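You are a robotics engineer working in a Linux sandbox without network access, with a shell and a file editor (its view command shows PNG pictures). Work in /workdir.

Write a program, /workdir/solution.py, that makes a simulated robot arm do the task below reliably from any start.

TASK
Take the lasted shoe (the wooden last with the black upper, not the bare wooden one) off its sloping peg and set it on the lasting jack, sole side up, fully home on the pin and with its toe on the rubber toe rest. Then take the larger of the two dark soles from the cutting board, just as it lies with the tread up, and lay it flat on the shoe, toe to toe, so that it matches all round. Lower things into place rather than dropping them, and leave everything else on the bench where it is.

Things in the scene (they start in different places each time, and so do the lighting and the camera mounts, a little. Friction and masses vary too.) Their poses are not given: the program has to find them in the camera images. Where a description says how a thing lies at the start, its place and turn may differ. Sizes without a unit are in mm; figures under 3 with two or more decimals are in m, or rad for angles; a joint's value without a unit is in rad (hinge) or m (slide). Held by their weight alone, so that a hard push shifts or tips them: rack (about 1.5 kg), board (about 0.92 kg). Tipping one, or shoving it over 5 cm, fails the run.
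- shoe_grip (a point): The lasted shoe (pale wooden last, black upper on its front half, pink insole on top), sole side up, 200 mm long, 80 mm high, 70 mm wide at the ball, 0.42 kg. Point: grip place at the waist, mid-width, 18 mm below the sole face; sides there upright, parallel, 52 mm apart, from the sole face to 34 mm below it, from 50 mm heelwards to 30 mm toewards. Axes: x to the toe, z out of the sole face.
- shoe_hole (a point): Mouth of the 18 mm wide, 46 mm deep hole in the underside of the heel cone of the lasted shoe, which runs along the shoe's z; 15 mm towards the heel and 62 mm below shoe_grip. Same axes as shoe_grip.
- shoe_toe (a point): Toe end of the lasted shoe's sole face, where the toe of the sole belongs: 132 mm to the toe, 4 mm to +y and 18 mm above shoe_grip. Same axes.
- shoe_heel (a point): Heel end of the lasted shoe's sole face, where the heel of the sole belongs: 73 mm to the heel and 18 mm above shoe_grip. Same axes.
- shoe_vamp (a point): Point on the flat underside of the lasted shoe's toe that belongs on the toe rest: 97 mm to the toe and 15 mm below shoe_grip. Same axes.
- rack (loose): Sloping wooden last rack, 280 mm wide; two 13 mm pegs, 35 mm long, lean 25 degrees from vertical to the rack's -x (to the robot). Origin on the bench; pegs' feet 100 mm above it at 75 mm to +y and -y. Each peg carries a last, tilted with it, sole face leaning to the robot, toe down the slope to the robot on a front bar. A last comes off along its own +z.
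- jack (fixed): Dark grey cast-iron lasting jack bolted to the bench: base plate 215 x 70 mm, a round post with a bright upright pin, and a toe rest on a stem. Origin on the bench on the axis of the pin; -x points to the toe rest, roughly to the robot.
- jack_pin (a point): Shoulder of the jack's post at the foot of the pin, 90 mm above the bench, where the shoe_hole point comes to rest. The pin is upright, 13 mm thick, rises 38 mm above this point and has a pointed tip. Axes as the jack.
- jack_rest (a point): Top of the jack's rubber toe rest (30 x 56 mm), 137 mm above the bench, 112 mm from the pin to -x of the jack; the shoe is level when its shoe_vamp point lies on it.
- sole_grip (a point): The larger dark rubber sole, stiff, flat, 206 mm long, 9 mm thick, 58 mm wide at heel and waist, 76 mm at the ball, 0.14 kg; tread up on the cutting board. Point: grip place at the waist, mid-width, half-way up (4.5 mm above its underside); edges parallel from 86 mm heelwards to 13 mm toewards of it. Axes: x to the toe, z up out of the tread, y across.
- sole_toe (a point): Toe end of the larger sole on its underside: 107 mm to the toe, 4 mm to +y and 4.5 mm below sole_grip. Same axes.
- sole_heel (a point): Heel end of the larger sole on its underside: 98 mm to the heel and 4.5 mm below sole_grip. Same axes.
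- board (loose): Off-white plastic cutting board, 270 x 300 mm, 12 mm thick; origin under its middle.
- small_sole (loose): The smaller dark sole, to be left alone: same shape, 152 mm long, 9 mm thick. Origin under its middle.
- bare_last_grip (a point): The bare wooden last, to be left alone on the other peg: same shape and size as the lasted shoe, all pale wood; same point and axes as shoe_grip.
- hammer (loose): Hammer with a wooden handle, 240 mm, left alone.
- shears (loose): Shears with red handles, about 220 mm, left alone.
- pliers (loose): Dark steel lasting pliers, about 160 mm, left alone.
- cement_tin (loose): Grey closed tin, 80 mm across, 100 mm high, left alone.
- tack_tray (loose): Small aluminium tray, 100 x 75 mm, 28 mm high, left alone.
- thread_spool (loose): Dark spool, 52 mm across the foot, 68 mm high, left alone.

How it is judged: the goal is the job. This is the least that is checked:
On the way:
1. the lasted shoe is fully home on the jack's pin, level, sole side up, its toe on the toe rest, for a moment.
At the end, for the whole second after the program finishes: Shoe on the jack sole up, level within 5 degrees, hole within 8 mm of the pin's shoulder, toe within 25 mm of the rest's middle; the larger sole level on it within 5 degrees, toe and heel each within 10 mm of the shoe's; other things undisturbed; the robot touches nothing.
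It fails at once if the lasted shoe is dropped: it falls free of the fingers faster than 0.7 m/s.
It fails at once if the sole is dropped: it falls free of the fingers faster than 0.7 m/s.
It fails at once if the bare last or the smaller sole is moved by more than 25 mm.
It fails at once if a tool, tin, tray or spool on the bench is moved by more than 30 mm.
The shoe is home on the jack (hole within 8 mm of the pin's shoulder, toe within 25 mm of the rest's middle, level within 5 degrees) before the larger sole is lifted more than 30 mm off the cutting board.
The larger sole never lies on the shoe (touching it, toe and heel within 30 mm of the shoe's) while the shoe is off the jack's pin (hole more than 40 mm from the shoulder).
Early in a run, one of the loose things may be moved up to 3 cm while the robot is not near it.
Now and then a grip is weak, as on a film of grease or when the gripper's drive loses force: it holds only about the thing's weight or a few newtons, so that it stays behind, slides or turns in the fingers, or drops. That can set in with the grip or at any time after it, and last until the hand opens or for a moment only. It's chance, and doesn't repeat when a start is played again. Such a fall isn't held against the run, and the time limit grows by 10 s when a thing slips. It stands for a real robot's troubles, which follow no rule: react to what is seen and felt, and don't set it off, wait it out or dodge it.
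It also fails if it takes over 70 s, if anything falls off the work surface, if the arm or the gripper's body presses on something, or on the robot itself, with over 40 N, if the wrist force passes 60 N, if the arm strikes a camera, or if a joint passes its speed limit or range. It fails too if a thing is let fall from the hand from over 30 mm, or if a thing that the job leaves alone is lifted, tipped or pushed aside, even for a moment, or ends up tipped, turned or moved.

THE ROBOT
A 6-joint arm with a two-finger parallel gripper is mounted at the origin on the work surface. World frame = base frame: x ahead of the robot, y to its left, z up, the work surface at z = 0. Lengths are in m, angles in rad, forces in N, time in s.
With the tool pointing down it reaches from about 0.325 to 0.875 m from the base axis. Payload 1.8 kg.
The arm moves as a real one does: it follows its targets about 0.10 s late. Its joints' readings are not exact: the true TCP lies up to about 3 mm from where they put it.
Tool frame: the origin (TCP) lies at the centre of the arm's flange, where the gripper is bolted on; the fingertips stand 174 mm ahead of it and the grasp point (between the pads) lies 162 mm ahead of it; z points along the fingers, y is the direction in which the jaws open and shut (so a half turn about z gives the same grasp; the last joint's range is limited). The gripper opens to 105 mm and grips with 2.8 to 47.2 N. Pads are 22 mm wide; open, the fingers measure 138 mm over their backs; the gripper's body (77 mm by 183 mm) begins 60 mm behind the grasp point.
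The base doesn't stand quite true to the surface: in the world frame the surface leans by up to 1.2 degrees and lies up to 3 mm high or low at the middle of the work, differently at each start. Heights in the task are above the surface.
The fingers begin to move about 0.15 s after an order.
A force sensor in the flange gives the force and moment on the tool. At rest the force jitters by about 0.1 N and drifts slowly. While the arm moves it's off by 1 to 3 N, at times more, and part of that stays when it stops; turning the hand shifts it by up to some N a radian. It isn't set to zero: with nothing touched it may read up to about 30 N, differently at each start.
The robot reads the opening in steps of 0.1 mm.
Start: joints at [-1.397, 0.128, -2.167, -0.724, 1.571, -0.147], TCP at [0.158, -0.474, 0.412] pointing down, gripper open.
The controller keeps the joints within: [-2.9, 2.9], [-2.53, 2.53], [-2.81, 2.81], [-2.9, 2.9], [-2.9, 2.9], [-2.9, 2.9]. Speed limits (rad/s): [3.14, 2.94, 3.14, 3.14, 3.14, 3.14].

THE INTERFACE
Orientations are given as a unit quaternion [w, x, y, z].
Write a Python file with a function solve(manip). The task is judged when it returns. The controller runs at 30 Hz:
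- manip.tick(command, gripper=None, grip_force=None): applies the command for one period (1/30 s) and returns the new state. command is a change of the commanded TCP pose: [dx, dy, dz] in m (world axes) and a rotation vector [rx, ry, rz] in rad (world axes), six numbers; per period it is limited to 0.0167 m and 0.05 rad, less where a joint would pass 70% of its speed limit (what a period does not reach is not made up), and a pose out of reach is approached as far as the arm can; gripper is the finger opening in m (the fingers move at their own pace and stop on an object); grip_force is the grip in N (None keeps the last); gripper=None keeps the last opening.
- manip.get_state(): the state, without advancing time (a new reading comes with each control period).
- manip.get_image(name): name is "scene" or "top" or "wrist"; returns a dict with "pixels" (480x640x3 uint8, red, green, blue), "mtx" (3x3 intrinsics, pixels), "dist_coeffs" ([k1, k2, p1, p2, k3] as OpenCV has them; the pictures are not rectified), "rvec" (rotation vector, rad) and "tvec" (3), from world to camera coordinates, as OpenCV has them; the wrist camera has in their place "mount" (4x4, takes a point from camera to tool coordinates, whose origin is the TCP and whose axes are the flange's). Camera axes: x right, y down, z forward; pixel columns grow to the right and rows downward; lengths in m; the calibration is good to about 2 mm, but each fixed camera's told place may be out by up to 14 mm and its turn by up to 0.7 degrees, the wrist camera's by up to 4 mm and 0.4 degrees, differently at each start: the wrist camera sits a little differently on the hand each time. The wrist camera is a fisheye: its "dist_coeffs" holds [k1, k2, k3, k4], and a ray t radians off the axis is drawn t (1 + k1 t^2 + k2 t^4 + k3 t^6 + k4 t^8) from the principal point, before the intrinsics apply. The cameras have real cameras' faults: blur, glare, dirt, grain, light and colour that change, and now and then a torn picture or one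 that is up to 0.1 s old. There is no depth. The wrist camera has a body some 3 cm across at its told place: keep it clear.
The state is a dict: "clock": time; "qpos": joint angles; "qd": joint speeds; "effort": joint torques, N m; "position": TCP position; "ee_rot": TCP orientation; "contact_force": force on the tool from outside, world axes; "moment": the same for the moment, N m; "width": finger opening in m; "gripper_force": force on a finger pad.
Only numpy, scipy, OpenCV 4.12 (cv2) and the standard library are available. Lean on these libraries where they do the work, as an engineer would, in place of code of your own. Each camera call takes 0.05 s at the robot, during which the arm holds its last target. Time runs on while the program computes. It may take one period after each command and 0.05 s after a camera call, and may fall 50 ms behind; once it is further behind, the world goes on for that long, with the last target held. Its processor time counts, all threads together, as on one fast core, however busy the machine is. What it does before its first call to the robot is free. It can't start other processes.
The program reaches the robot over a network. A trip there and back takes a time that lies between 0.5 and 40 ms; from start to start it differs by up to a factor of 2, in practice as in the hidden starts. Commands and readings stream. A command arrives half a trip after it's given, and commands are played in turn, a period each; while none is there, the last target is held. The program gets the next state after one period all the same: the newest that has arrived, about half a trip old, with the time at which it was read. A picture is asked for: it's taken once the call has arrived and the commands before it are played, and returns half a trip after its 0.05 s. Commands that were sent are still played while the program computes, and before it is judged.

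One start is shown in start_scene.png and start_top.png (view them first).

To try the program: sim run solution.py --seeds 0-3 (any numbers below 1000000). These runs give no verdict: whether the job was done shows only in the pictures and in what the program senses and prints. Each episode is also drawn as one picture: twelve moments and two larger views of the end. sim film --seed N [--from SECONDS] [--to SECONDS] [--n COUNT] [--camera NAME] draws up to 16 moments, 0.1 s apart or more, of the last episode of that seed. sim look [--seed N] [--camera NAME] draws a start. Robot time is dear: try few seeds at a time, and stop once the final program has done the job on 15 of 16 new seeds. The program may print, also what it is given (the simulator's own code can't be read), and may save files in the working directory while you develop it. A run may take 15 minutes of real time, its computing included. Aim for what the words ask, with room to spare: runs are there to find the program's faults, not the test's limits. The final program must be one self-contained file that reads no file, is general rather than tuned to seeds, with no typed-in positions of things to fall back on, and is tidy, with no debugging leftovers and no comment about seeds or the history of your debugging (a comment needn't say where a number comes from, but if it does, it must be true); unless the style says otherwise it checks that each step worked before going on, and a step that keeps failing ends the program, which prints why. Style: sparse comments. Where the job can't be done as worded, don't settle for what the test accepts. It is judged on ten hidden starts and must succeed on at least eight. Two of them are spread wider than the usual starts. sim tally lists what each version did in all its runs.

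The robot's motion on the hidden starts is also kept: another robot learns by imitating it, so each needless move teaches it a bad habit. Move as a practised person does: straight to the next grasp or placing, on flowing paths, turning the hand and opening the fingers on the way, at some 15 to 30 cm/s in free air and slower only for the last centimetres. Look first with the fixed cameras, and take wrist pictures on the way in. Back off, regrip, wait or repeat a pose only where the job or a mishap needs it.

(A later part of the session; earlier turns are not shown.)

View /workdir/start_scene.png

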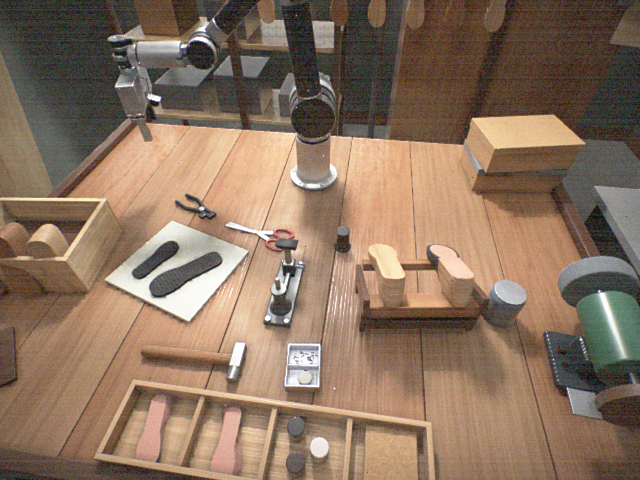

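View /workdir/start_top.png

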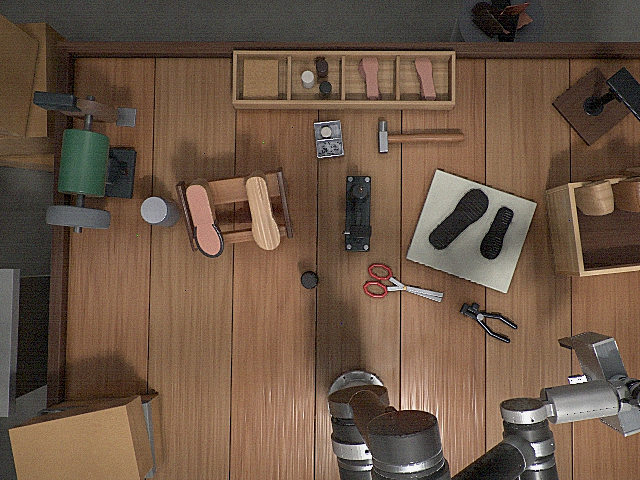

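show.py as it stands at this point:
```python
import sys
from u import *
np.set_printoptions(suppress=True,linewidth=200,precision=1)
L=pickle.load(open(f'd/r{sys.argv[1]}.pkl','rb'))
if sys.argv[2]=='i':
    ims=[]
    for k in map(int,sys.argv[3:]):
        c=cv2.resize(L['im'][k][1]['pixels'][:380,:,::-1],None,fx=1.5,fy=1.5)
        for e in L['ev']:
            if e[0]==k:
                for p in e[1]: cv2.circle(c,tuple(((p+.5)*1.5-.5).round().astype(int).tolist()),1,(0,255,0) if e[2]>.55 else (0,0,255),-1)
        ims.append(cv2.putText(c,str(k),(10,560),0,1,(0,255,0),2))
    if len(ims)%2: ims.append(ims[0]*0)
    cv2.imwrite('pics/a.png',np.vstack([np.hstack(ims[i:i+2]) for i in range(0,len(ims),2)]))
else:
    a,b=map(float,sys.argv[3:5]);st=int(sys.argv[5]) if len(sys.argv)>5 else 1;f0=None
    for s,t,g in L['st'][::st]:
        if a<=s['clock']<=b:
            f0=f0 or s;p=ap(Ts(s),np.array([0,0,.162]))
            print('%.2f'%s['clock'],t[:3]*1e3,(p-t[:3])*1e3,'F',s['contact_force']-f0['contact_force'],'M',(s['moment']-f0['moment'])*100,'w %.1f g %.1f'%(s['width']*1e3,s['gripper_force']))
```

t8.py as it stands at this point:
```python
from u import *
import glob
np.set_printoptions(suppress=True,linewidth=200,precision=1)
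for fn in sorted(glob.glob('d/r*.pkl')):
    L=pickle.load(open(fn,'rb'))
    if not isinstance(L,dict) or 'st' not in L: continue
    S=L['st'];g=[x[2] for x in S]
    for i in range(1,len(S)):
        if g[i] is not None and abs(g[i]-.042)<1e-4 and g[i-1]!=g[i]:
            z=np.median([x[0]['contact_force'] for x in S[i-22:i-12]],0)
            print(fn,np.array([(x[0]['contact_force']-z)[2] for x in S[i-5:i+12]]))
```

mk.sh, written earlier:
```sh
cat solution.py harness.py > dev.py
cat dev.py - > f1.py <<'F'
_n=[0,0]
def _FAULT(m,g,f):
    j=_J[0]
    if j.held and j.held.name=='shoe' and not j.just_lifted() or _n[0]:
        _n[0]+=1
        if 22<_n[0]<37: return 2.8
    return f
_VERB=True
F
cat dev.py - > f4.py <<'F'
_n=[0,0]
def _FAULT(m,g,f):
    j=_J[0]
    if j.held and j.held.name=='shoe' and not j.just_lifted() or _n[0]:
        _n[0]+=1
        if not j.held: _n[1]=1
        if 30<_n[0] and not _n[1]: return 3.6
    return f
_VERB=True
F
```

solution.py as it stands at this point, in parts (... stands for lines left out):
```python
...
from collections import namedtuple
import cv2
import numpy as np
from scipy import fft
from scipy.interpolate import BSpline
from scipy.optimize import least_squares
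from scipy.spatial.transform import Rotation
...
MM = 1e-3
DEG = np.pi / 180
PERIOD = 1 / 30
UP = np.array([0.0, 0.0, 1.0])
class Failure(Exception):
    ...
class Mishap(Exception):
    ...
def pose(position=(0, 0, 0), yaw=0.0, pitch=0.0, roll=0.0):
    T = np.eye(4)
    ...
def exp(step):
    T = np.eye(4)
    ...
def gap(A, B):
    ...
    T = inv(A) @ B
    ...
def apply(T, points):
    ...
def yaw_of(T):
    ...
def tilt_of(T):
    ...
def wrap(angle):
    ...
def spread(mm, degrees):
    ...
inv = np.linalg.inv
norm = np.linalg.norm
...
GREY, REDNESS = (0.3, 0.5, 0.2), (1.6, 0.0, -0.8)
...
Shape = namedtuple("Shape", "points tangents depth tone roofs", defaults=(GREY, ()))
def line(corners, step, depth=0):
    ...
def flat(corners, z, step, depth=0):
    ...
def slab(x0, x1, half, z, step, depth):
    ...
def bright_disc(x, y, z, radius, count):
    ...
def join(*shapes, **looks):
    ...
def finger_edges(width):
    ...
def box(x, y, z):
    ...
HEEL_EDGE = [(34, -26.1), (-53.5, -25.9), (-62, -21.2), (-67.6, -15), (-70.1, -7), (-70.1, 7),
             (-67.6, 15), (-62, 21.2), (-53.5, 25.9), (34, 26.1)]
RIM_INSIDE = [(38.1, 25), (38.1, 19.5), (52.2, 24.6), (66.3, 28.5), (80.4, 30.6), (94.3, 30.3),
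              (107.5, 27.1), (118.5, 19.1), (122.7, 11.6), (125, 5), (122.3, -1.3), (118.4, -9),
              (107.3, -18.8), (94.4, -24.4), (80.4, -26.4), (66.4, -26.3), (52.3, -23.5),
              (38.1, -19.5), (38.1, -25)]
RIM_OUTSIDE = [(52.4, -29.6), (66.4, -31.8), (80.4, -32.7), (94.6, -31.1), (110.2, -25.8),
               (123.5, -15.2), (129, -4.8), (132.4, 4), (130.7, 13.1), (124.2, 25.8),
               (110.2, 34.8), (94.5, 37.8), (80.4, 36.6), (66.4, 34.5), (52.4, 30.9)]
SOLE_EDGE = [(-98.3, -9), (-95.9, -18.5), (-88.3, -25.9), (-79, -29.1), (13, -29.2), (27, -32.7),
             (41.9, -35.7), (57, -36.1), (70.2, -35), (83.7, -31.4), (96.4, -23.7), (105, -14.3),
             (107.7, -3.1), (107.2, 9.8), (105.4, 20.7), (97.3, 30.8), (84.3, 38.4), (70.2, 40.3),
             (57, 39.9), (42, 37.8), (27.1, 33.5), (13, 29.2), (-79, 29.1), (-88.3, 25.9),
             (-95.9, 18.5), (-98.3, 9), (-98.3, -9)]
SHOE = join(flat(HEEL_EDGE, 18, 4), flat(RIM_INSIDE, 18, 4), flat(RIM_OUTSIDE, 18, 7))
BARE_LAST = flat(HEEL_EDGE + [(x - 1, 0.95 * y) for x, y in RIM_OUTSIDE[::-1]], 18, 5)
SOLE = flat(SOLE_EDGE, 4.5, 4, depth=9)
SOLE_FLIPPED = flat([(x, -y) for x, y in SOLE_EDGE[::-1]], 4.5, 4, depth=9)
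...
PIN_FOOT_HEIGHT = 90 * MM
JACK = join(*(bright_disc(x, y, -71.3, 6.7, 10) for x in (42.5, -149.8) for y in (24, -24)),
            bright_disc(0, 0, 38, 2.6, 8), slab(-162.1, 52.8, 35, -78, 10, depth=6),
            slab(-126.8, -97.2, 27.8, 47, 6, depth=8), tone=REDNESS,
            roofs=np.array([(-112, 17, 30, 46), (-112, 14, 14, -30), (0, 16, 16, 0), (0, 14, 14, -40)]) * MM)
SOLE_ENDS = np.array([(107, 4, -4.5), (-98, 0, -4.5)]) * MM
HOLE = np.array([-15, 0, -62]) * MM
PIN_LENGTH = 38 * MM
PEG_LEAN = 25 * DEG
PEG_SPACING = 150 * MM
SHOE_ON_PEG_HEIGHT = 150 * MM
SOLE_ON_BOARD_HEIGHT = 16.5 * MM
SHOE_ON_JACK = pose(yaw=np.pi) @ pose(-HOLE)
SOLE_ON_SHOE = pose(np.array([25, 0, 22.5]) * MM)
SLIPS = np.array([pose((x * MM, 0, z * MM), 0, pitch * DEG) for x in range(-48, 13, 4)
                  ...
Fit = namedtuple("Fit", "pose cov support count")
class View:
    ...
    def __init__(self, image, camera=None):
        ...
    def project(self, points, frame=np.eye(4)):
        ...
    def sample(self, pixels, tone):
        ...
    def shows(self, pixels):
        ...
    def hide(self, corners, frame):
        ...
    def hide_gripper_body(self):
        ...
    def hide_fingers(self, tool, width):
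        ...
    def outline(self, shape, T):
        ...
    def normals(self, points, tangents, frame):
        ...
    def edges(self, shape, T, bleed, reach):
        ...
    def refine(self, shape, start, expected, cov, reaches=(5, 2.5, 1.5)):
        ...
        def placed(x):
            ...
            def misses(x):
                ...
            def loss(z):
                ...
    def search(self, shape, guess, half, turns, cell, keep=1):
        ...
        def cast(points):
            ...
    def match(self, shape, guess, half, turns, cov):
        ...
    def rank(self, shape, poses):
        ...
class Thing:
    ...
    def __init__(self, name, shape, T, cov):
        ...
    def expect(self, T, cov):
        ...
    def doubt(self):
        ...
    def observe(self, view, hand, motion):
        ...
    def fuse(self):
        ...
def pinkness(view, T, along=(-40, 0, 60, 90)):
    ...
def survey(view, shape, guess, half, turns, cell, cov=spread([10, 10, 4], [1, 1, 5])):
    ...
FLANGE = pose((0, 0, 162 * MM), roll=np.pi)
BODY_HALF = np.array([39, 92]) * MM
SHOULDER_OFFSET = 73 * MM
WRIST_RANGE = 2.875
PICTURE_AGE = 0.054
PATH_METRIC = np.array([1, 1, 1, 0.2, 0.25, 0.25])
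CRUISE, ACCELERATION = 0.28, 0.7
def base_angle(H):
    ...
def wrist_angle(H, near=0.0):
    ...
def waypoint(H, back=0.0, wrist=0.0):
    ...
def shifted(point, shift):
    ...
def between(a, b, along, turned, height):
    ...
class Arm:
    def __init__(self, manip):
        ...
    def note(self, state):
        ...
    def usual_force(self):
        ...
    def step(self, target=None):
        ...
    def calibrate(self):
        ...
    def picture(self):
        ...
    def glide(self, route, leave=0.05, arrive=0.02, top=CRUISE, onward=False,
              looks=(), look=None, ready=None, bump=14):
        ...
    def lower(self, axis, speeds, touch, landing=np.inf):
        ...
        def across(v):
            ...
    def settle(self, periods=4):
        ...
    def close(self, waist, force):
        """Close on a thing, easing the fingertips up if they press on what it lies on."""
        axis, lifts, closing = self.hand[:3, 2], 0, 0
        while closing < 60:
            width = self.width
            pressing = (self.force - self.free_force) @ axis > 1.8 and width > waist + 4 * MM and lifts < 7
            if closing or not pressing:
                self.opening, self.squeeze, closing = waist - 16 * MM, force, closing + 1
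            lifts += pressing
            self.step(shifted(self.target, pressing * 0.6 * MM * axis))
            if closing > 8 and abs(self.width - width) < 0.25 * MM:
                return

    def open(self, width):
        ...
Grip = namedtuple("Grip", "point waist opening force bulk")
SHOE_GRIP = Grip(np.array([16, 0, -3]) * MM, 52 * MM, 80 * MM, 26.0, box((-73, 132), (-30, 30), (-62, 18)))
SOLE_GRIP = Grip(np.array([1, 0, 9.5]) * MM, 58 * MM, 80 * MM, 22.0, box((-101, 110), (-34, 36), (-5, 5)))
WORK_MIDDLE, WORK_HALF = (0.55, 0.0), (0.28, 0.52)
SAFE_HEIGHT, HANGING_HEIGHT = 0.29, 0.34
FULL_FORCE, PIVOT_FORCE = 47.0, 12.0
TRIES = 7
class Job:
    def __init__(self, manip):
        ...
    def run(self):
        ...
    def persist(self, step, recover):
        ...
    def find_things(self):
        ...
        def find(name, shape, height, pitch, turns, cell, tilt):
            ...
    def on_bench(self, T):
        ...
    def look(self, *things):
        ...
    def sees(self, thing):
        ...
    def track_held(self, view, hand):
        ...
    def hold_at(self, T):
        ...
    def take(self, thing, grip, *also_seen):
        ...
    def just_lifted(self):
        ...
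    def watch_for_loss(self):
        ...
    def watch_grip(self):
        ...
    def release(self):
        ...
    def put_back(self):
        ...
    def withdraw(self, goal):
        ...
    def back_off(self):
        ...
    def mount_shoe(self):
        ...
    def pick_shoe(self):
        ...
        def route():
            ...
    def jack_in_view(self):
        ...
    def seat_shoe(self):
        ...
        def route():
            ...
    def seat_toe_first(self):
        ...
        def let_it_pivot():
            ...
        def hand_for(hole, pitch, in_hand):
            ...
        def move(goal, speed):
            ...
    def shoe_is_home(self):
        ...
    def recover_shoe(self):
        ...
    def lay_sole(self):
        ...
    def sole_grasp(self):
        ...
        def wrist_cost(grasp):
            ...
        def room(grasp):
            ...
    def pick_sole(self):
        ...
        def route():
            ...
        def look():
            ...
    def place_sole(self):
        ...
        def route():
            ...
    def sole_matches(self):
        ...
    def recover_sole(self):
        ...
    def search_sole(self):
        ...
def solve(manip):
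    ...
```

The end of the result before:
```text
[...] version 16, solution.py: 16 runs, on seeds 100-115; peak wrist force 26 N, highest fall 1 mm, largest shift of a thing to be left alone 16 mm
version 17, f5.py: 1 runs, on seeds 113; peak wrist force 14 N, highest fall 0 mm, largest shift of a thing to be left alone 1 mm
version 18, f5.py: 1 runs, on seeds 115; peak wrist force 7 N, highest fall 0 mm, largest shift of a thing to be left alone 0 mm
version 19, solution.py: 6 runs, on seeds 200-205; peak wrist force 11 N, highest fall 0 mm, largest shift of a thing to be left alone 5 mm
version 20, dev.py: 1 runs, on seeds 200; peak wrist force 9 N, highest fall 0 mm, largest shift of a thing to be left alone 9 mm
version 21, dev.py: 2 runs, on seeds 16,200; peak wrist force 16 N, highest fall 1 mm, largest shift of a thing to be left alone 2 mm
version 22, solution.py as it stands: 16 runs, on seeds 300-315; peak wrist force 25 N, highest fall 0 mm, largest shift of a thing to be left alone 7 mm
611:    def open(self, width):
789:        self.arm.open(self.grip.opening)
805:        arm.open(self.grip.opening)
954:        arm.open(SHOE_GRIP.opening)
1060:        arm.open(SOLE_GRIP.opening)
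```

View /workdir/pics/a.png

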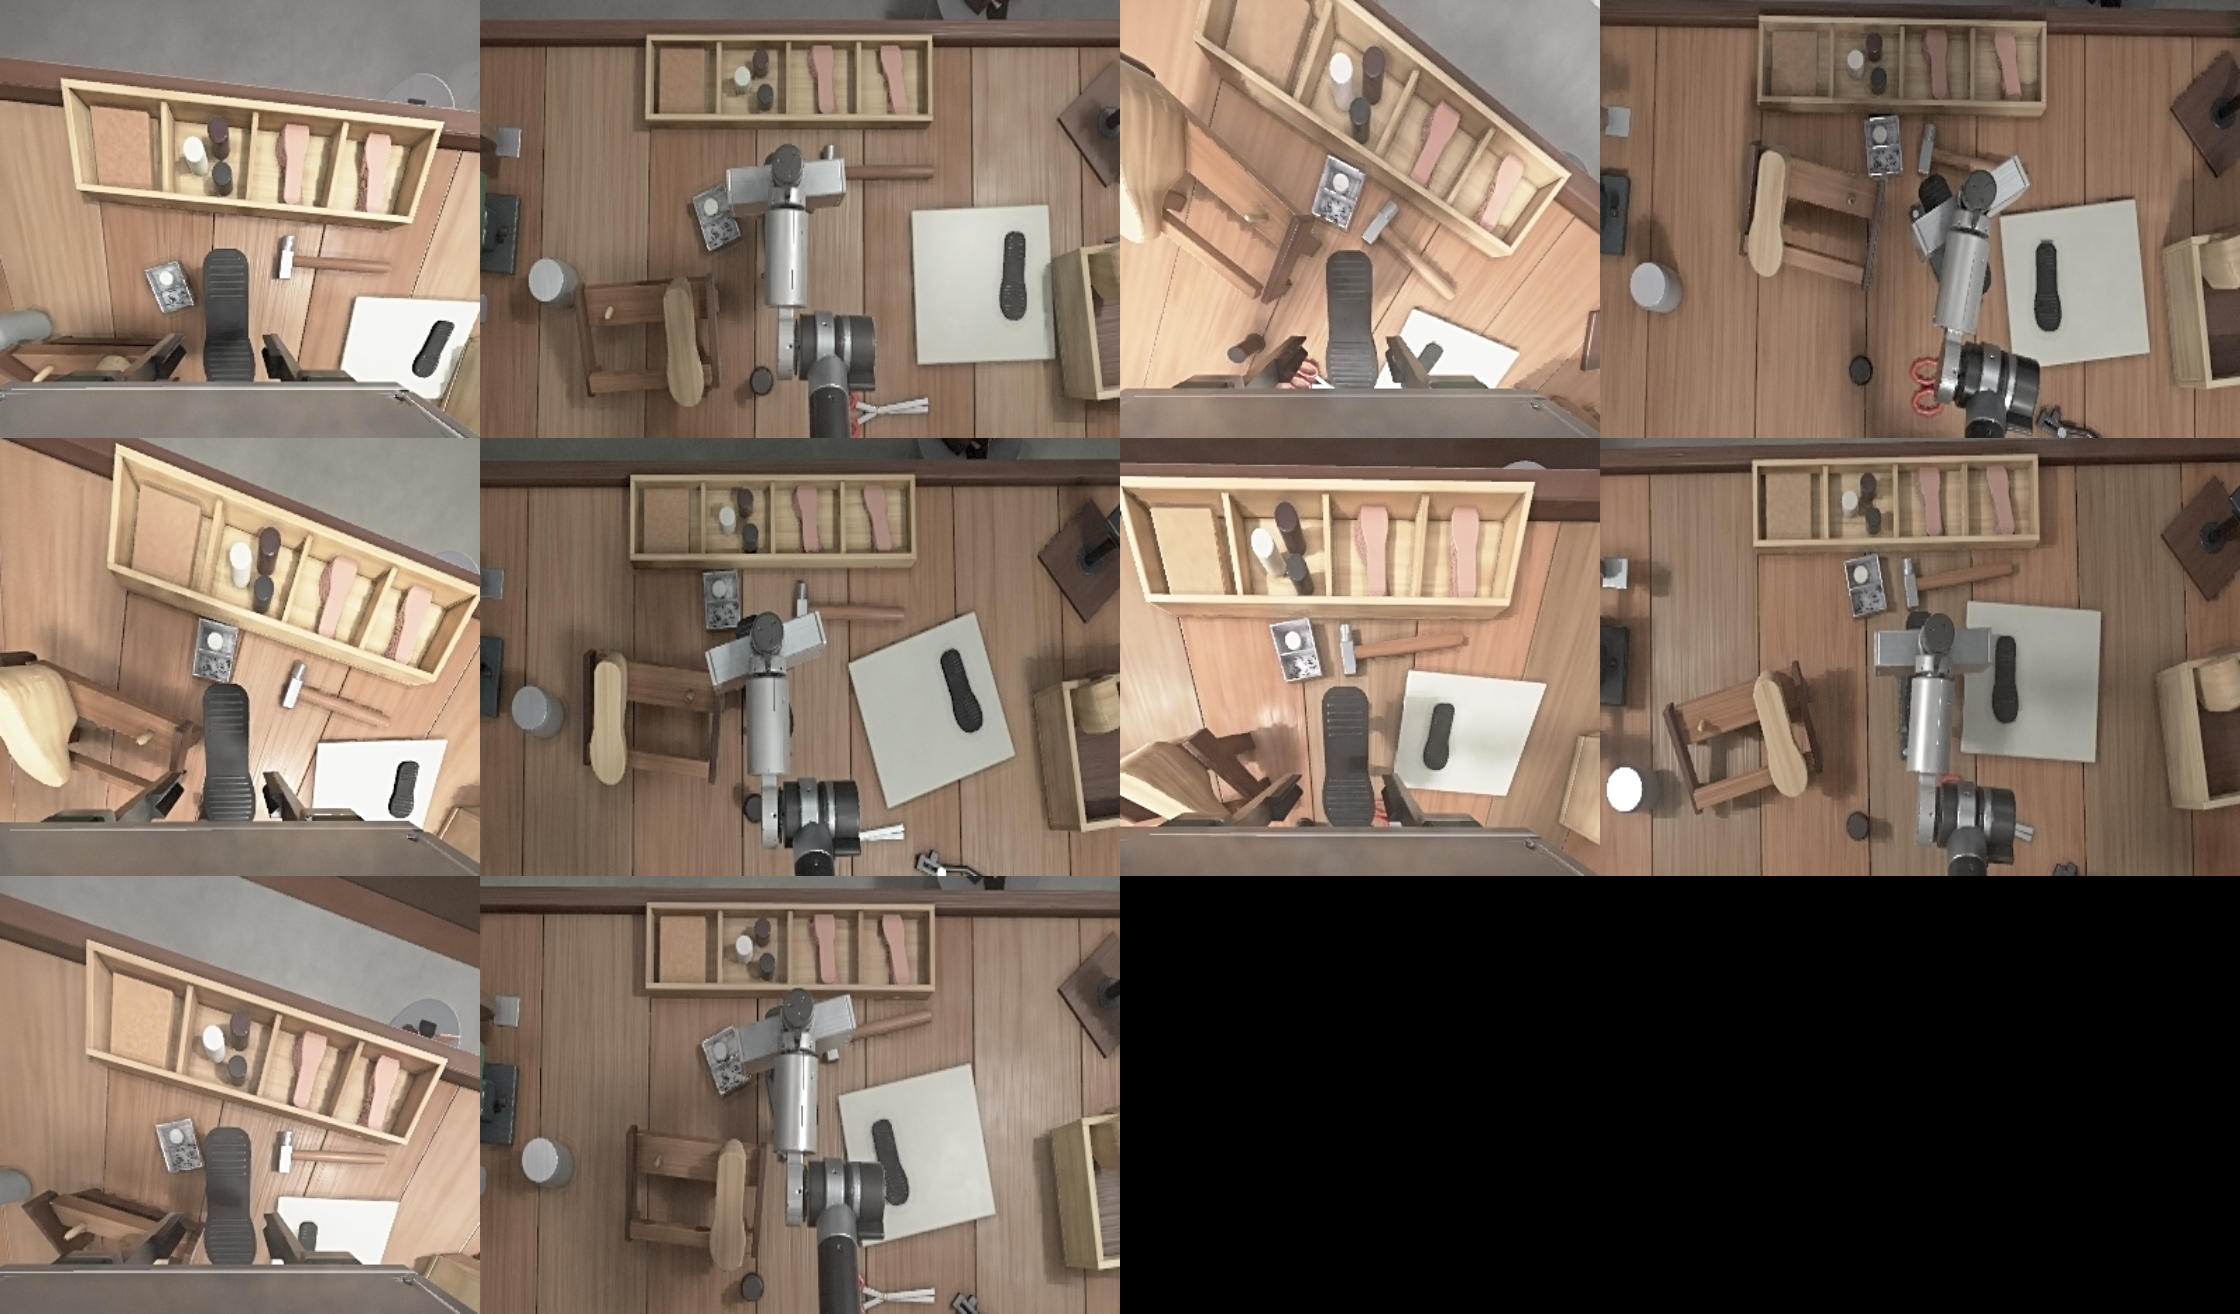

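```bash
cd /workdir && sh mk.sh; echo "_VERB=True" >> dev.py; sim run dev.py --seeds 311,315 2>&1 | cut -c1-200 | grep -v " jack \|shoe ok\|drawn" | tee o1; sim tally | tail -1
```

```text
seed 311: ran (21.84 s, 0.61 s of it while the program computed)
  peaks (forces smoothed over 0.04 s; joint_speed as a share of its limit): {'wrist_N': 6.51, 'joint_speed': 0.48}
  printed:
      6.13 lower left 0.0 Fmax [1.1 0.6 0.6] took 0.5 at [442.  414.5 138.4] from [436.2 413.8 151. ]
      6.59 #9 held s0.84 n54 [  15.2    0.     1.9 -179.6    0.8    0. ] 11ms err [ 0.5 -0.4  0.2]
      6.99 #10 held s0.86 n55 [  15.3    0.     2.1 -179.7    1.4    0. ] 11ms err [ 6.5 -2.2 -3.9]
      8.45 #11 held s0.77 n49 [  15.1    0.     1.3 -179.5    0.7    0. ] 3ms err [-14.9  16.2   6.5]
      8.75 #12 held s0.73 n47 [  14.8    0.     1.5 -179.4    0.2    0. ] 8ms err [-12.4  15.1   9.7]
      9.28 #13 held s0.78 n50 [  14.8    0.     1.2 -179.2   -0.2    0. ] 11ms err [-5.1  5.5  7. ]
      11.34 lower left 6.3 Fmax [ 3.4  2.  10.5] took 1.8 at [647.1  70.8 150.3] from [645.8  71.4 199. ]
    Shoe: hole 1.4 mm beside and -0.3 mm above the pin's foot, tilt 0.3 deg, turn -0.7 deg
      13.37 #16 sole ok s1.00 n94 [ 550.  -312.4   14.2 -172.6    0.4    0.2] -> [ 550.5 -312.    15.1 -172.6    0.3    0.2] d4.3 7ms
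      13.82 #17 sole ok s0.96 n120 [ 553.  -310.7   21.8 -172.3    0.3    0.2] -> [ 552.3 -310.8   19.4 -172.4    0.3    0.2] d2.7 11ms
      14.26 #18 sole ok s0.98 n93 [ 552.8 -311.    20.4 -172.3    0.2    0.2] -> [ 552.7 -310.9   20.  -172.4    0.3    0.2] d1.7 7ms
      15.16 lower left 0.0 Fmax [3.8 2.5 5.3] took 0.8 at [ 553.3 -311.3   30.7] from [ 551.5 -311.    41.2]
      15.82 #19 held s0.80 n67 [  0.4   0.  -12.6 180.   -0.2   0. ] 8ms err [1.5 0.7 0.6]
      16.15 #20 held s0.81 n67 [   0.3    0.   -12.1 -179.9    0.1    0. ] 8ms err [ 0.3  0.6 -6.1]
      18.21 #21 held s0.80 n66 [   0.6    0.   -12.2 -180.    -0.3    0. ] 8ms err [-4.1 -8.7  6.4]
      19.44 lower left 3.5 Fmax [1.8 0.6 4.2] took 0.9 at [636.9  70.4 187.4] from [636.2  70.4 202. ]
      20.54 #22 sole ok s0.96 n105 [ 637.5   70.8  176.3 -175.9    0.5    0.2] -> [ 637.5   70.7  176.  -175.9    0.5    0.2] d1.6 8ms
    Sole: toe 0.8 mm and heel 1.0 mm from the shoe's, tilt 0.2 deg
    log 933465 inway True q6 [-43.7  38.8]
seed 315: ran (22.97 s, 0.42 s of it while the program computed)
  peaks (forces smoothed over 0.04 s; joint_speed as a share of its limit): {'wrist_N': 8.53, 'joint_speed': 0.47}
  printed:
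      5.38 lower left 0.0 Fmax [0.6 0.8 0.4] took 0.5 at [479.9 322.8 144.4] from [474.2 323.2 157.2]
      5.84 #6 held s0.85 n53 [ 15.5   0.    1.4 179.8   0.2   0. ] 12ms err [ 0.4 -0.5  0.2]
      6.23 #7 held s0.89 n55 [ 15.5   0.    1.  179.8   0.6   0. ] 12ms err [ 6.7 -3.1 -4.4]
      7.50 #8 held s0.77 n48 [ 15.1   0.    0.7 179.8  -0.1   0. ] 12ms err [-13.7  12.9   6.3]
      7.79 #9 held s0.76 n47 [ 14.9   0.    0.2 179.8  -0.5   0. ] 8ms err [-14.5  15.6  11.1]
      8.35 #10 held s0.79 n48 [  14.3    0.    -0.3 -179.8   -0.2    0. ] 11ms err [-5.1  4.8  8.3]
      10.42 lower left 5.6 Fmax [1.9 1.1 6.8] took 1.8 at [675.4  63.4 148.9] from [674.8  63.5 198.4]
    Shoe: hole 1.2 mm beside and -1.1 mm above the pin's foot, tilt 0.1 deg, turn -0.3 deg
      13.60 #13 sole ok s0.96 n120 [ 574.2 -299.3    8.1   29.5    0.2    0.2] -> [ 573.7 -299.6   10.    29.5    0.2    0.2] d3.9 23ms
      14.07 #14 sole ok s0.98 n122 [ 573.3 -301.2   13.3   29.4   -0.     0.2] -> [ 573.5 -300.7   11.5   29.4    0.1    0.2] d2.9 8ms
      14.49 #15 sole ok s0.97 n90 [ 573.  -301.5   11.9   29.1    0.     0.2] -> [ 573.1 -301.3   11.8   29.3    0.1    0.2] d1.8 11ms
      15.26 lower left 0.0 Fmax [5.1 4.  9.2] took 0.6 at [ 572.5 -299.4   20.9] from [ 574.2 -300.7   33.2]
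      15.92 #16 held s0.78 n64 [   1.5    0.   -12.4 -179.9   -0.5    0. ] 12ms err [-0.3  0.6 -0. ]
      16.25 #17 held s0.72 n59 [   1.5    0.   -12.  -179.9   -0.4    0. ] 12ms err [ 1.3 -1.5 -4.3]
      19.34 #18 held s0.82 n67 [   1.6    0.   -11.6 -179.9   -0.3    0. ] 7ms err [-2.6 -5.6  5.3]
      20.51 lower left 4.6 Fmax [2.6 0.7 6.5] took 0.9 at [664.5  61.  185. ] from [664.1  61.  198.4]
      21.61 #19 sole ok s0.91 n96 [ 666.1   61.6  173.8 -167.    -0.1   -0.1] -> [ 666.1   61.6  173.7 -167.    -0.1   -0.1] d1.6 15ms
    Sole: toe 1.0 mm and heel 1.2 mm from the shoe's, tilt 0.1 deg
    log 991318 inway True q6 [-14.1 116.7]
2 run
version 23, dev.py: 2 runs, on seeds 311,315; peak wrist force 8 N, highest fall 0 mm, largest shift of a thing to be left alone 1 mm
```

```bash
cd /workdir && python3 show.py 933465 f 14.85 15.85 1; echo; python3 show.py 991318 f 14.9 15.95 1
```

```text
14.86 [ 551.8 -311.5   30.6] [0.6 0.8 1.6] F [0. 0. 0.] M [0. 0. 0.] w 80.1 g 0.0
14.89 [ 551.5 -311.5   30.2] [0.9 0.7 1.7] F [ 0.4  0.3 -0.1] M [0.6 0.5 0. ] w 80.1 g 0.0
14.93 [ 551.3 -311.4   29.7] [1.2 0.6 1.9] F [ 0.6  0.5 -0. ] M [ 1.1 -0.1  0.8] w 80.1 g 0.0
14.96 [ 551.1 -311.3   29.3] [1.5 0.4 2.2] F [0.1 0.3 0. ] M [0.1 0.2 0.1] w 80.1 g 0.0
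14.99 [ 550.9 -311.3   28.9] [1.8 0.2 2.5] F [0.3 0.5 0.4] M [0.3 1.1 0. ] w 80.1 g 0.0
15.03 [ 550.8 -311.2   28.5] [2.  0.1 2.8] F [0.1 0.3 0.2] M [0.4 2.1 0.3] w 80.1 g 0.0
15.06 [ 550.7 -311.1   28.1] [ 2.3 -0.   3. ] F [-0.3  0.2  0.7] M [-0.4  2.9 -0.1] w 80.1 g 0.0
15.09 [ 550.5 -311.    27.7] [ 2.5 -0.1  3.2] F [-0.4  0.2  0.5] M [-0.7  3.3 -0.5] w 80.1 g 0.0
15.12 [ 550.4 -311.    27.3] [ 2.7 -0.2  3.4] F [-3.6  2.3  5.2] M [ 23.4  69.3 -14.9] w 79.9 g 2.4
15.16 [ 550.4 -311.    29.2] [ 2.9 -0.4  1.5] F [-2.4  1.6  5.4] M [  9.   45.6 -10.4] w 79.9 g 2.6
15.19 [ 550.4 -311.    29.8] [ 3.  -0.4  0.8] F [-3.   2.1  6.5] M [  8.5  53.4 -12.3] w 79.9 g 3.1
15.22 [ 550.4 -311.    30.4] [ 3.  -0.4  0.2] F [-2.5  1.7  5.9] M [  6.1  50.4 -11.3] w 79.9 g 2.8
15.26 [ 550.4 -311.    31. ] [ 3.  -0.4 -0.4] F [-2.4  1.5  5.9] M [  6.3  49.  -11.3] w 79.9 g 2.8
15.29 [ 550.4 -311.    31.6] [ 3.  -0.4 -1. ] F [-2.5  1.7  5.7] M [  6.7  49.7 -10.9] w 79.9 g 2.7
15.32 [ 550.4 -311.    32.2] [ 3.  -0.4 -1.6] F [-2.7  1.7  5.8] M [  6.8  49.4 -11.3] w 79.9 g 2.7
15.36 [ 550.4 -311.    32.8] [ 3.  -0.4 -2.2] F [-2.6  1.9  5.7] M [  7.4  49.  -11.7] w 79.9 g 2.7
15.39 [ 550.4 -311.    33.4] [ 3.  -0.4 -2.8] F [-2.1  1.5  4.9] M [  4.9  42.3 -10.1] w 79.9 g 2.2
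15.43 [ 550.4 -311.    33.4] [ 3.1 -0.4 -2.6] F [-0.2  0.5  0.2] M [1.9 2.1 0.4] w 79.9 g 0.0
15.46 [ 550.4 -311.    33.4] [ 3.2 -0.5 -2.1] F [ 0.7 -0.2  0.5] M [-1.4 -1.1  1.6] w 79.9 g 0.0
15.49 [ 550.4 -311.    33.4] [ 3.1 -0.4 -1.8] F [0.1 0.2 0. ] M [1.8 1.6 1.1] w 80.1 g 0.0
15.53 [ 550.4 -311.    33.4] [ 3.1 -0.5 -1.2] F [-0.2 -0.  -0.2] M [ 1.7  1.  -0. ] w 80.1 g 0.0
15.56 [ 550.4 -311.    33.4] [ 3.  -0.4 -0.6] F [ 0.3 -0.2 -0.2] M [ 0.8 -1.3  0.8] w 79.8 g 0.0
15.59 [ 550.4 -311.    33.4] [ 2.7 -0.2 -0.3] F [ 0.2 -0.2 -0.2] M [ 1.5 -0.6  1.8] w 77.0 g 0.0
15.62 [ 550.4 -311.    33.4] [2.4 0.  0. ] F [ 0.8  0.1 -0.1] M [ 1.5 -0.3  1.6] w 72.2 g 0.0
15.66 [ 550.4 -311.    33.4] [2.2 0.2 0.3] F [ 0.2  0.1 -0. ] M [2.  0.4 1.2] w 66.7 g 0.0
15.69 [ 550.4 -311.    33.4] [2.1 0.3 0.5] F [0.3 0.1 0.1] M [1.4 0.5 1.9] w 60.8 g 0.0
15.72 [ 550.4 -311.    33.4] [1.9 0.5 0.6] F [ 1.  -0.3 -1.3] M [-3.2  0.6  4.5] w 57.4 g 22.0
15.76 [ 550.4 -311.    33.4] [1.7 0.6 0.6] F [ 0.9 -0.3 -1.2] M [-5.6  1.   3.2] w 57.3 g 22.0
15.85 [ 550.4 -310.9   34.2] [ 1.4  0.8 -0.2] F [ 0.7 -0.3 -1. ] M [-1.1 -2.   1.8] w 57.3 g 22.0

14.93 [ 574.3 -300.4   24.9] [-0.4  0.1  3.3] F [0. 0. 0.] M [0. 0. 0.] w 80.1 g 0.0
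14.96 [ 574.3 -300.5   24.4] [-0.6  0.4  2.8] F [ 0.4 -0.2 -0.2] M [ 1.6  0.4 -0.2] w 80.1 g 0.0
14.99 [ 574.4 -300.7   23.9] [-0.9  0.6  2.4] F [ 0.4 -0.4  0.4] M [0.9 0.7 0.4] w 80.1 g 0.0
15.03 [ 574.5 -300.8   23.4] [-1.2  0.9  2. ] F [ 0.4 -0.2  0.5] M [ 1.1  0.4 -0.4] w 80.1 g 0.0
15.06 [ 574.6 -301.    23. ] [-1.4  1.1  1.7] F [ 0.3 -0.6  0.3] M [1.1 0.6 0.2] w 80.1 g 0.0
15.09 [ 574.8 -301.1   22.5] [-1.7  1.3  1.4] F [ 0.3 -0.2 -0. ] M [ 1.   0.1 -0.4] w 80.1 g 0.0
15.12 [ 574.9 -301.2   22.1] [-2.   1.6  1.1] F [ 0.1 -0.2 -0.1] M [ 0.6  0.7 -0.1] w 80.1 g 0.0
15.16 [ 575.  -301.3   21.7] [-2.4  1.8  0.8] F [ 0.7 -0.2  0.5] M [ 0.  -0.   0.4] w 80.1 g 0.0
15.19 [ 575.2 -301.4   21.3] [-2.7  2.1  0.5] F [ 0.7 -0.5  0.4] M [ 0.5  0.6 -0. ] w 80.1 g 0.0
15.22 [ 575.3 -301.6   20.9] [-3.   2.3  0.2] F [ 0.7 -0.5  0.7] M [ 1.4  0.5 -0.1] w 80.1 g 0.0
15.26 [ 575.4 -301.6   21.2] [-2.8  2.2 -0.3] F [-4.9  3.6  9.3] M [65.7 89.7  3.8] w 80.1 g 4.5
15.29 [ 575.4 -301.6   21.8] [-2.3  1.9 -0.9] F [-4.   1.3  8.5] M [69.2 98.7 20.8] w 80.1 g 4.3
15.32 [ 575.4 -301.6   22.4] [-2.   1.8 -1.5] F [-3.3  1.5  6.9] M [69.3 86.7 11.7] w 80.1 g 3.4
15.36 [ 575.4 -301.6   23. ] [-2.   1.7 -2. ] F [-3.1  1.7  4.4] M [52.  69.9  9.8] w 80.1 g 2.0
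15.39 [ 575.4 -301.6   23.6] [-2.   1.7 -2.6] F [-3.1  1.3  4.5] M [51.6 68.5  9.5] w 80.1 g 2.1
15.43 [ 575.4 -301.6   24.2] [-2.   1.7 -3.2] F [-3.   1.2  4.4] M [52.  67.8  9.6] w 80.1 g 2.1
15.46 [ 575.4 -301.6   24.8] [-2.   1.7 -3.8] F [-3.   1.8  4.5] M [51.7 67.8  9.8] w 80.1 g 2.1
15.49 [ 575.4 -301.6   25.4] [-2.   1.7 -4.4] F [-2.8  1.4  4.4] M [51.1 67.5 10. ] w 80.1 g 2.1
15.53 [ 575.4 -301.6   25.4] [-2.   1.7 -4.4] F [-3.8  1.7  3.7] M [57.  77.  10.6] w 80.1 g 2.0
15.56 [ 575.4 -301.6   25.4] [-1.7  1.5 -4.3] F [ 0.3 -0.  -0.1] M [ 0.  -0.1 -0.6] w 80.1 g 0.0
15.59 [ 575.4 -301.6   25.4] [-1.5  1.4 -4.1] F [-0.   0.1 -0.3] M [ 1.8  0.7 -0.4] w 80.1 g 0.0
15.62 [ 575.4 -301.6   25.4] [-1.4  1.3 -3.7] F [ 0.2  0.1 -0.3] M [0.9 0.7 0.2] w 80.1 g 0.0
15.66 [ 575.4 -301.6   25.4] [-1.2  1.2 -3.2] F [-0.3 -0.3 -0.5] M [1.3 0.8 0. ] w 79.8 g 0.0
15.69 [ 575.4 -301.6   25.4] [-1.   1.  -2.6] F [ 0.1 -0.3 -0.5] M [1.1 0.9 0.4] w 77.0 g 0.0
15.72 [ 575.4 -301.6   25.4] [-0.7  0.9 -2. ] F [ 0.4 -0.2 -0.6] M [0.8 0.7 0.4] w 72.2 g 0.0
15.76 [ 575.4 -301.6   25.4] [-0.6  0.8 -1.4] F [-0.3 -0.2 -0.7] M [ 1.5  0.3 -0.2] w 66.7 g 0.0
15.79 [ 575.4 -301.6   25.4] [-0.4  0.7 -0.9] F [ 0.2  0.1 -0.1] M [ 1.4 -0.2 -0.3] w 60.8 g 0.0
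15.82 [ 575.4 -301.6   25.4] [-0.3  0.6 -0.5] F [ 0.2 -0.2 -1.8] M [-0.5 -2.3 -0.1] w 57.4 g 22.0
15.86 [ 575.4 -301.6   25.4] [-0.3  0.6 -0.3] F [ 0.1 -0.4 -1.8] M [ 0.6  1.2 -0.3] w 57.3 g 22.0
15.95 [ 575.4 -301.6   26.2] [-0.3  0.6 -0.7] F [ 0.4  0.3 -1.4] M [0.7 0.4 0.2] w 57.1 g 22.0
```

```bash
cd /workdir && python3 - <<'E'
s=open('solution.py').read()
def rep(a,b):
    global s
    assert s.count(a)==1,a
    s=s.replace(a,b)
rep("""        axis, lifts, closing = self.hand[:3, 2], 0, 0
""","""        axis, contact, lifts, closing = self.hand[:3, 2], None, 0, 0
""")
rep("width > waist + 4 * MM and lifts < 7","width > waist + 4 * MM and lifts < 9")
rep("""            lifts += pressing
            self.step(shifted(self.target, pressing * 0.6 * MM * axis))
""","""            if pressing and not lifts:
                contact = shifted(self.target, axis * ((self.hand[:3, 3] - self.target[:3]) @ axis))
            lifts += pressing
            # The joints stick, so it takes a larger pull to get clear than to stay clear.
            self.step(shifted(contact, axis * (4.2 if pressing else 1.3) * MM) if lifts else None)
""")
open('solution.py','w').write(s)
E
sh mk.sh; OMP_NUM_THREADS=1 python3 mock.py 2 3; echo "_VERB=True" >> dev.py; sim run dev.py --seeds 311,315 2>&1 | cut -c1-200 | grep -v " jack \|shoe ok\|drawn\|sole ok" | tee o1; sim tally | tail -2;  python3 t8.py | grep "933465\|991318"
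```

```text
2 far 18.9s [ 0.  0. -1. -0. -0. -0.] q6 2.41 step 0.015 0.045 {} []
seed 311: ran (21.52 s, 0.45 s of it while the program computed)
  peaks (forces smoothed over 0.04 s; joint_speed as a share of its limit): {'wrist_N': 7.63, 'joint_speed': 0.48}
  printed:
      5.97 lower left 0.0 Fmax [0.5 0.5 0.4] took 0.5 at [442.  414.5 138.2] from [436.2 413.8 150.8]
      6.43 #9 held s0.81 n52 [  15.2    0.     2.1 -179.9    0.4    0. ] 12ms err [ 0.4 -0.4  0.3]
      6.83 #10 held s0.83 n53 [  15.3    0.     2.2 -180.     0.7    0. ] 11ms err [ 6.5 -2.2 -3.9]
      8.29 #11 held s0.80 n51 [  15.1    0.     1.5 -179.8    0.3    0. ] 7ms err [-14.8  16.1   6.5]
      8.59 #12 held s0.75 n48 [  15.     0.     1.5 -179.8    0.1    0. ] 12ms err [-12.3  14.9   9.7]
      9.12 #13 held s0.75 n48 [  14.9    0.     1.6 -179.7   -0.3    0. ] 12ms err [-5.   5.2  7. ]
      11.18 lower left 5.9 Fmax [ 5.1  0.9 11.3] took 1.8 at [647.   70.4 150.1] from [646.1  71.3 199.3]
    Shoe: hole 1.1 mm beside and -1.1 mm above the pin's foot, tilt 0.2 deg, turn -0.6 deg
      15.00 lower left 0.0 Fmax [2.5 3.5 5.4] took 0.8 at [ 552.8 -311.8   30.6] from [ 551.3 -310.9   41.2]
      15.53 #19 held s0.80 n66 [   1.5    0.    -9.9 -179.9   -0.1    0. ] 6ms err [ 0.5  0.1 -0.2]
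      15.86 #20 held s0.81 n67 [   1.5    0.    -9.2 -179.8   -0.4    0. ] 7ms err [-0.3 -0.3 -6. ]
      17.95 #21 held s0.72 n60 [   1.7    0.    -9.2 -179.8   -0.4    0. ] 3ms err [-3.1 -7.6  6.3]
      19.12 lower left 4.1 Fmax [2.9 0.7 7.4] took 0.9 at [635.7  69.7 185. ] from [635.2  69.7 198.9]
    Sole: toe 1.0 mm and heel 1.1 mm from the shoe's, tilt 0.3 deg
    log 933465 inway True q6 [-43.7  39.1]
seed 315: ran (22.6 s, 0.33 s of it while the program computed)
  peaks (forces smoothed over 0.04 s; joint_speed as a share of its limit): {'wrist_N': 7.78, 'joint_speed': 0.47}
  printed:
      5.34 lower left 0.0 Fmax [0.9 1.  0.4] took 0.5 at [480.3 322.9 143.8] from [474.6 323.3 156.6]
      5.80 #6 held s0.87 n53 [ 15.5   0.    2.  179.9   0.5   0. ] 7ms err [ 0.4 -0.5  0.1]
      6.19 #7 held s0.82 n51 [ 14.8   0.    1.2 179.9   0.7   0. ] 8ms err [ 6.3 -2.5 -4.7]
      7.46 #8 held s0.77 n46 [ 14.    0.    0.2 179.9   0.5   0. ] 12ms err [-13.6  12.8   6.5]
      7.75 #9 held s0.77 n46 [ 14.    0.   -0.3 179.7   0.7   0. ] 7ms err [-14.4  15.4  11.2]
      8.31 #10 held s0.74 n46 [ 13.6   0.    0.1 179.9   0.6   0. ] 7ms err [-5.1  5.3  8.4]
      10.34 lower left 5.9 Fmax [ 5.3  1.1 11.3] took 1.8 at [676.1  62.6 149.3] from [675.8  62.8 198.4]
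    Shoe: hole 1.3 mm beside and -1.1 mm above the pin's foot, tilt 0.3 deg, turn -0.1 deg
      15.18 lower left 0.0 Fmax [0.6 0.5 0.7] took 0.6 at [ 574.4 -301.    22. ] from [ 574.1 -300.9   33.3]
      15.61 #16 held s0.77 n62 [  1.7   0.   -8.8 180.   -0.4   0. ] 3ms err [-0.2  0.3  0.5]
      15.94 #17 held s0.58 n47 [  1.8   0.   -8.4 180.   -0.3   0. ] 8ms err [ 1.  -1.4 -7.8]
      19.03 #18 held s0.79 n64 [   1.9    0.    -8.4 -179.9   -0.8    0. ] 8ms err [-2.7 -5.6  5.1]
      20.20 lower left 4.4 Fmax [4.2 0.7 8. ] took 0.9 at [664.3  59.2 181.7] from [663.7  59.2 195.3]
    Sole: toe 1.2 mm and heel 1.6 mm from the shoe's, tilt 0.3 deg
    log 991318 inway True q6 [-14.  118.1]
2 run
version 24, dev.py: 2 runs, on seeds 311,315; peak wrist force 8 N, highest fall 0 mm, largest shift of a thing to be left alone 0 mm
The program as it stands hasn't run.
d/r933465.pkl [ 4.4  5.2  6.4  5.4 -0.9  0.1 -0.5 -0.1 -0.2 -0.3  0.1 -0.2  0.2 -0.2 -0.7 -1.3 -1.8]
d/r991318.pkl [ 0.1 -0.  -0.2 -0.1 -0.   0.4 -0.4 -0.3 -0.1  0.1 -0.3 -0.  -0.  -0.1 -0.3 -2.  -1.7]
```

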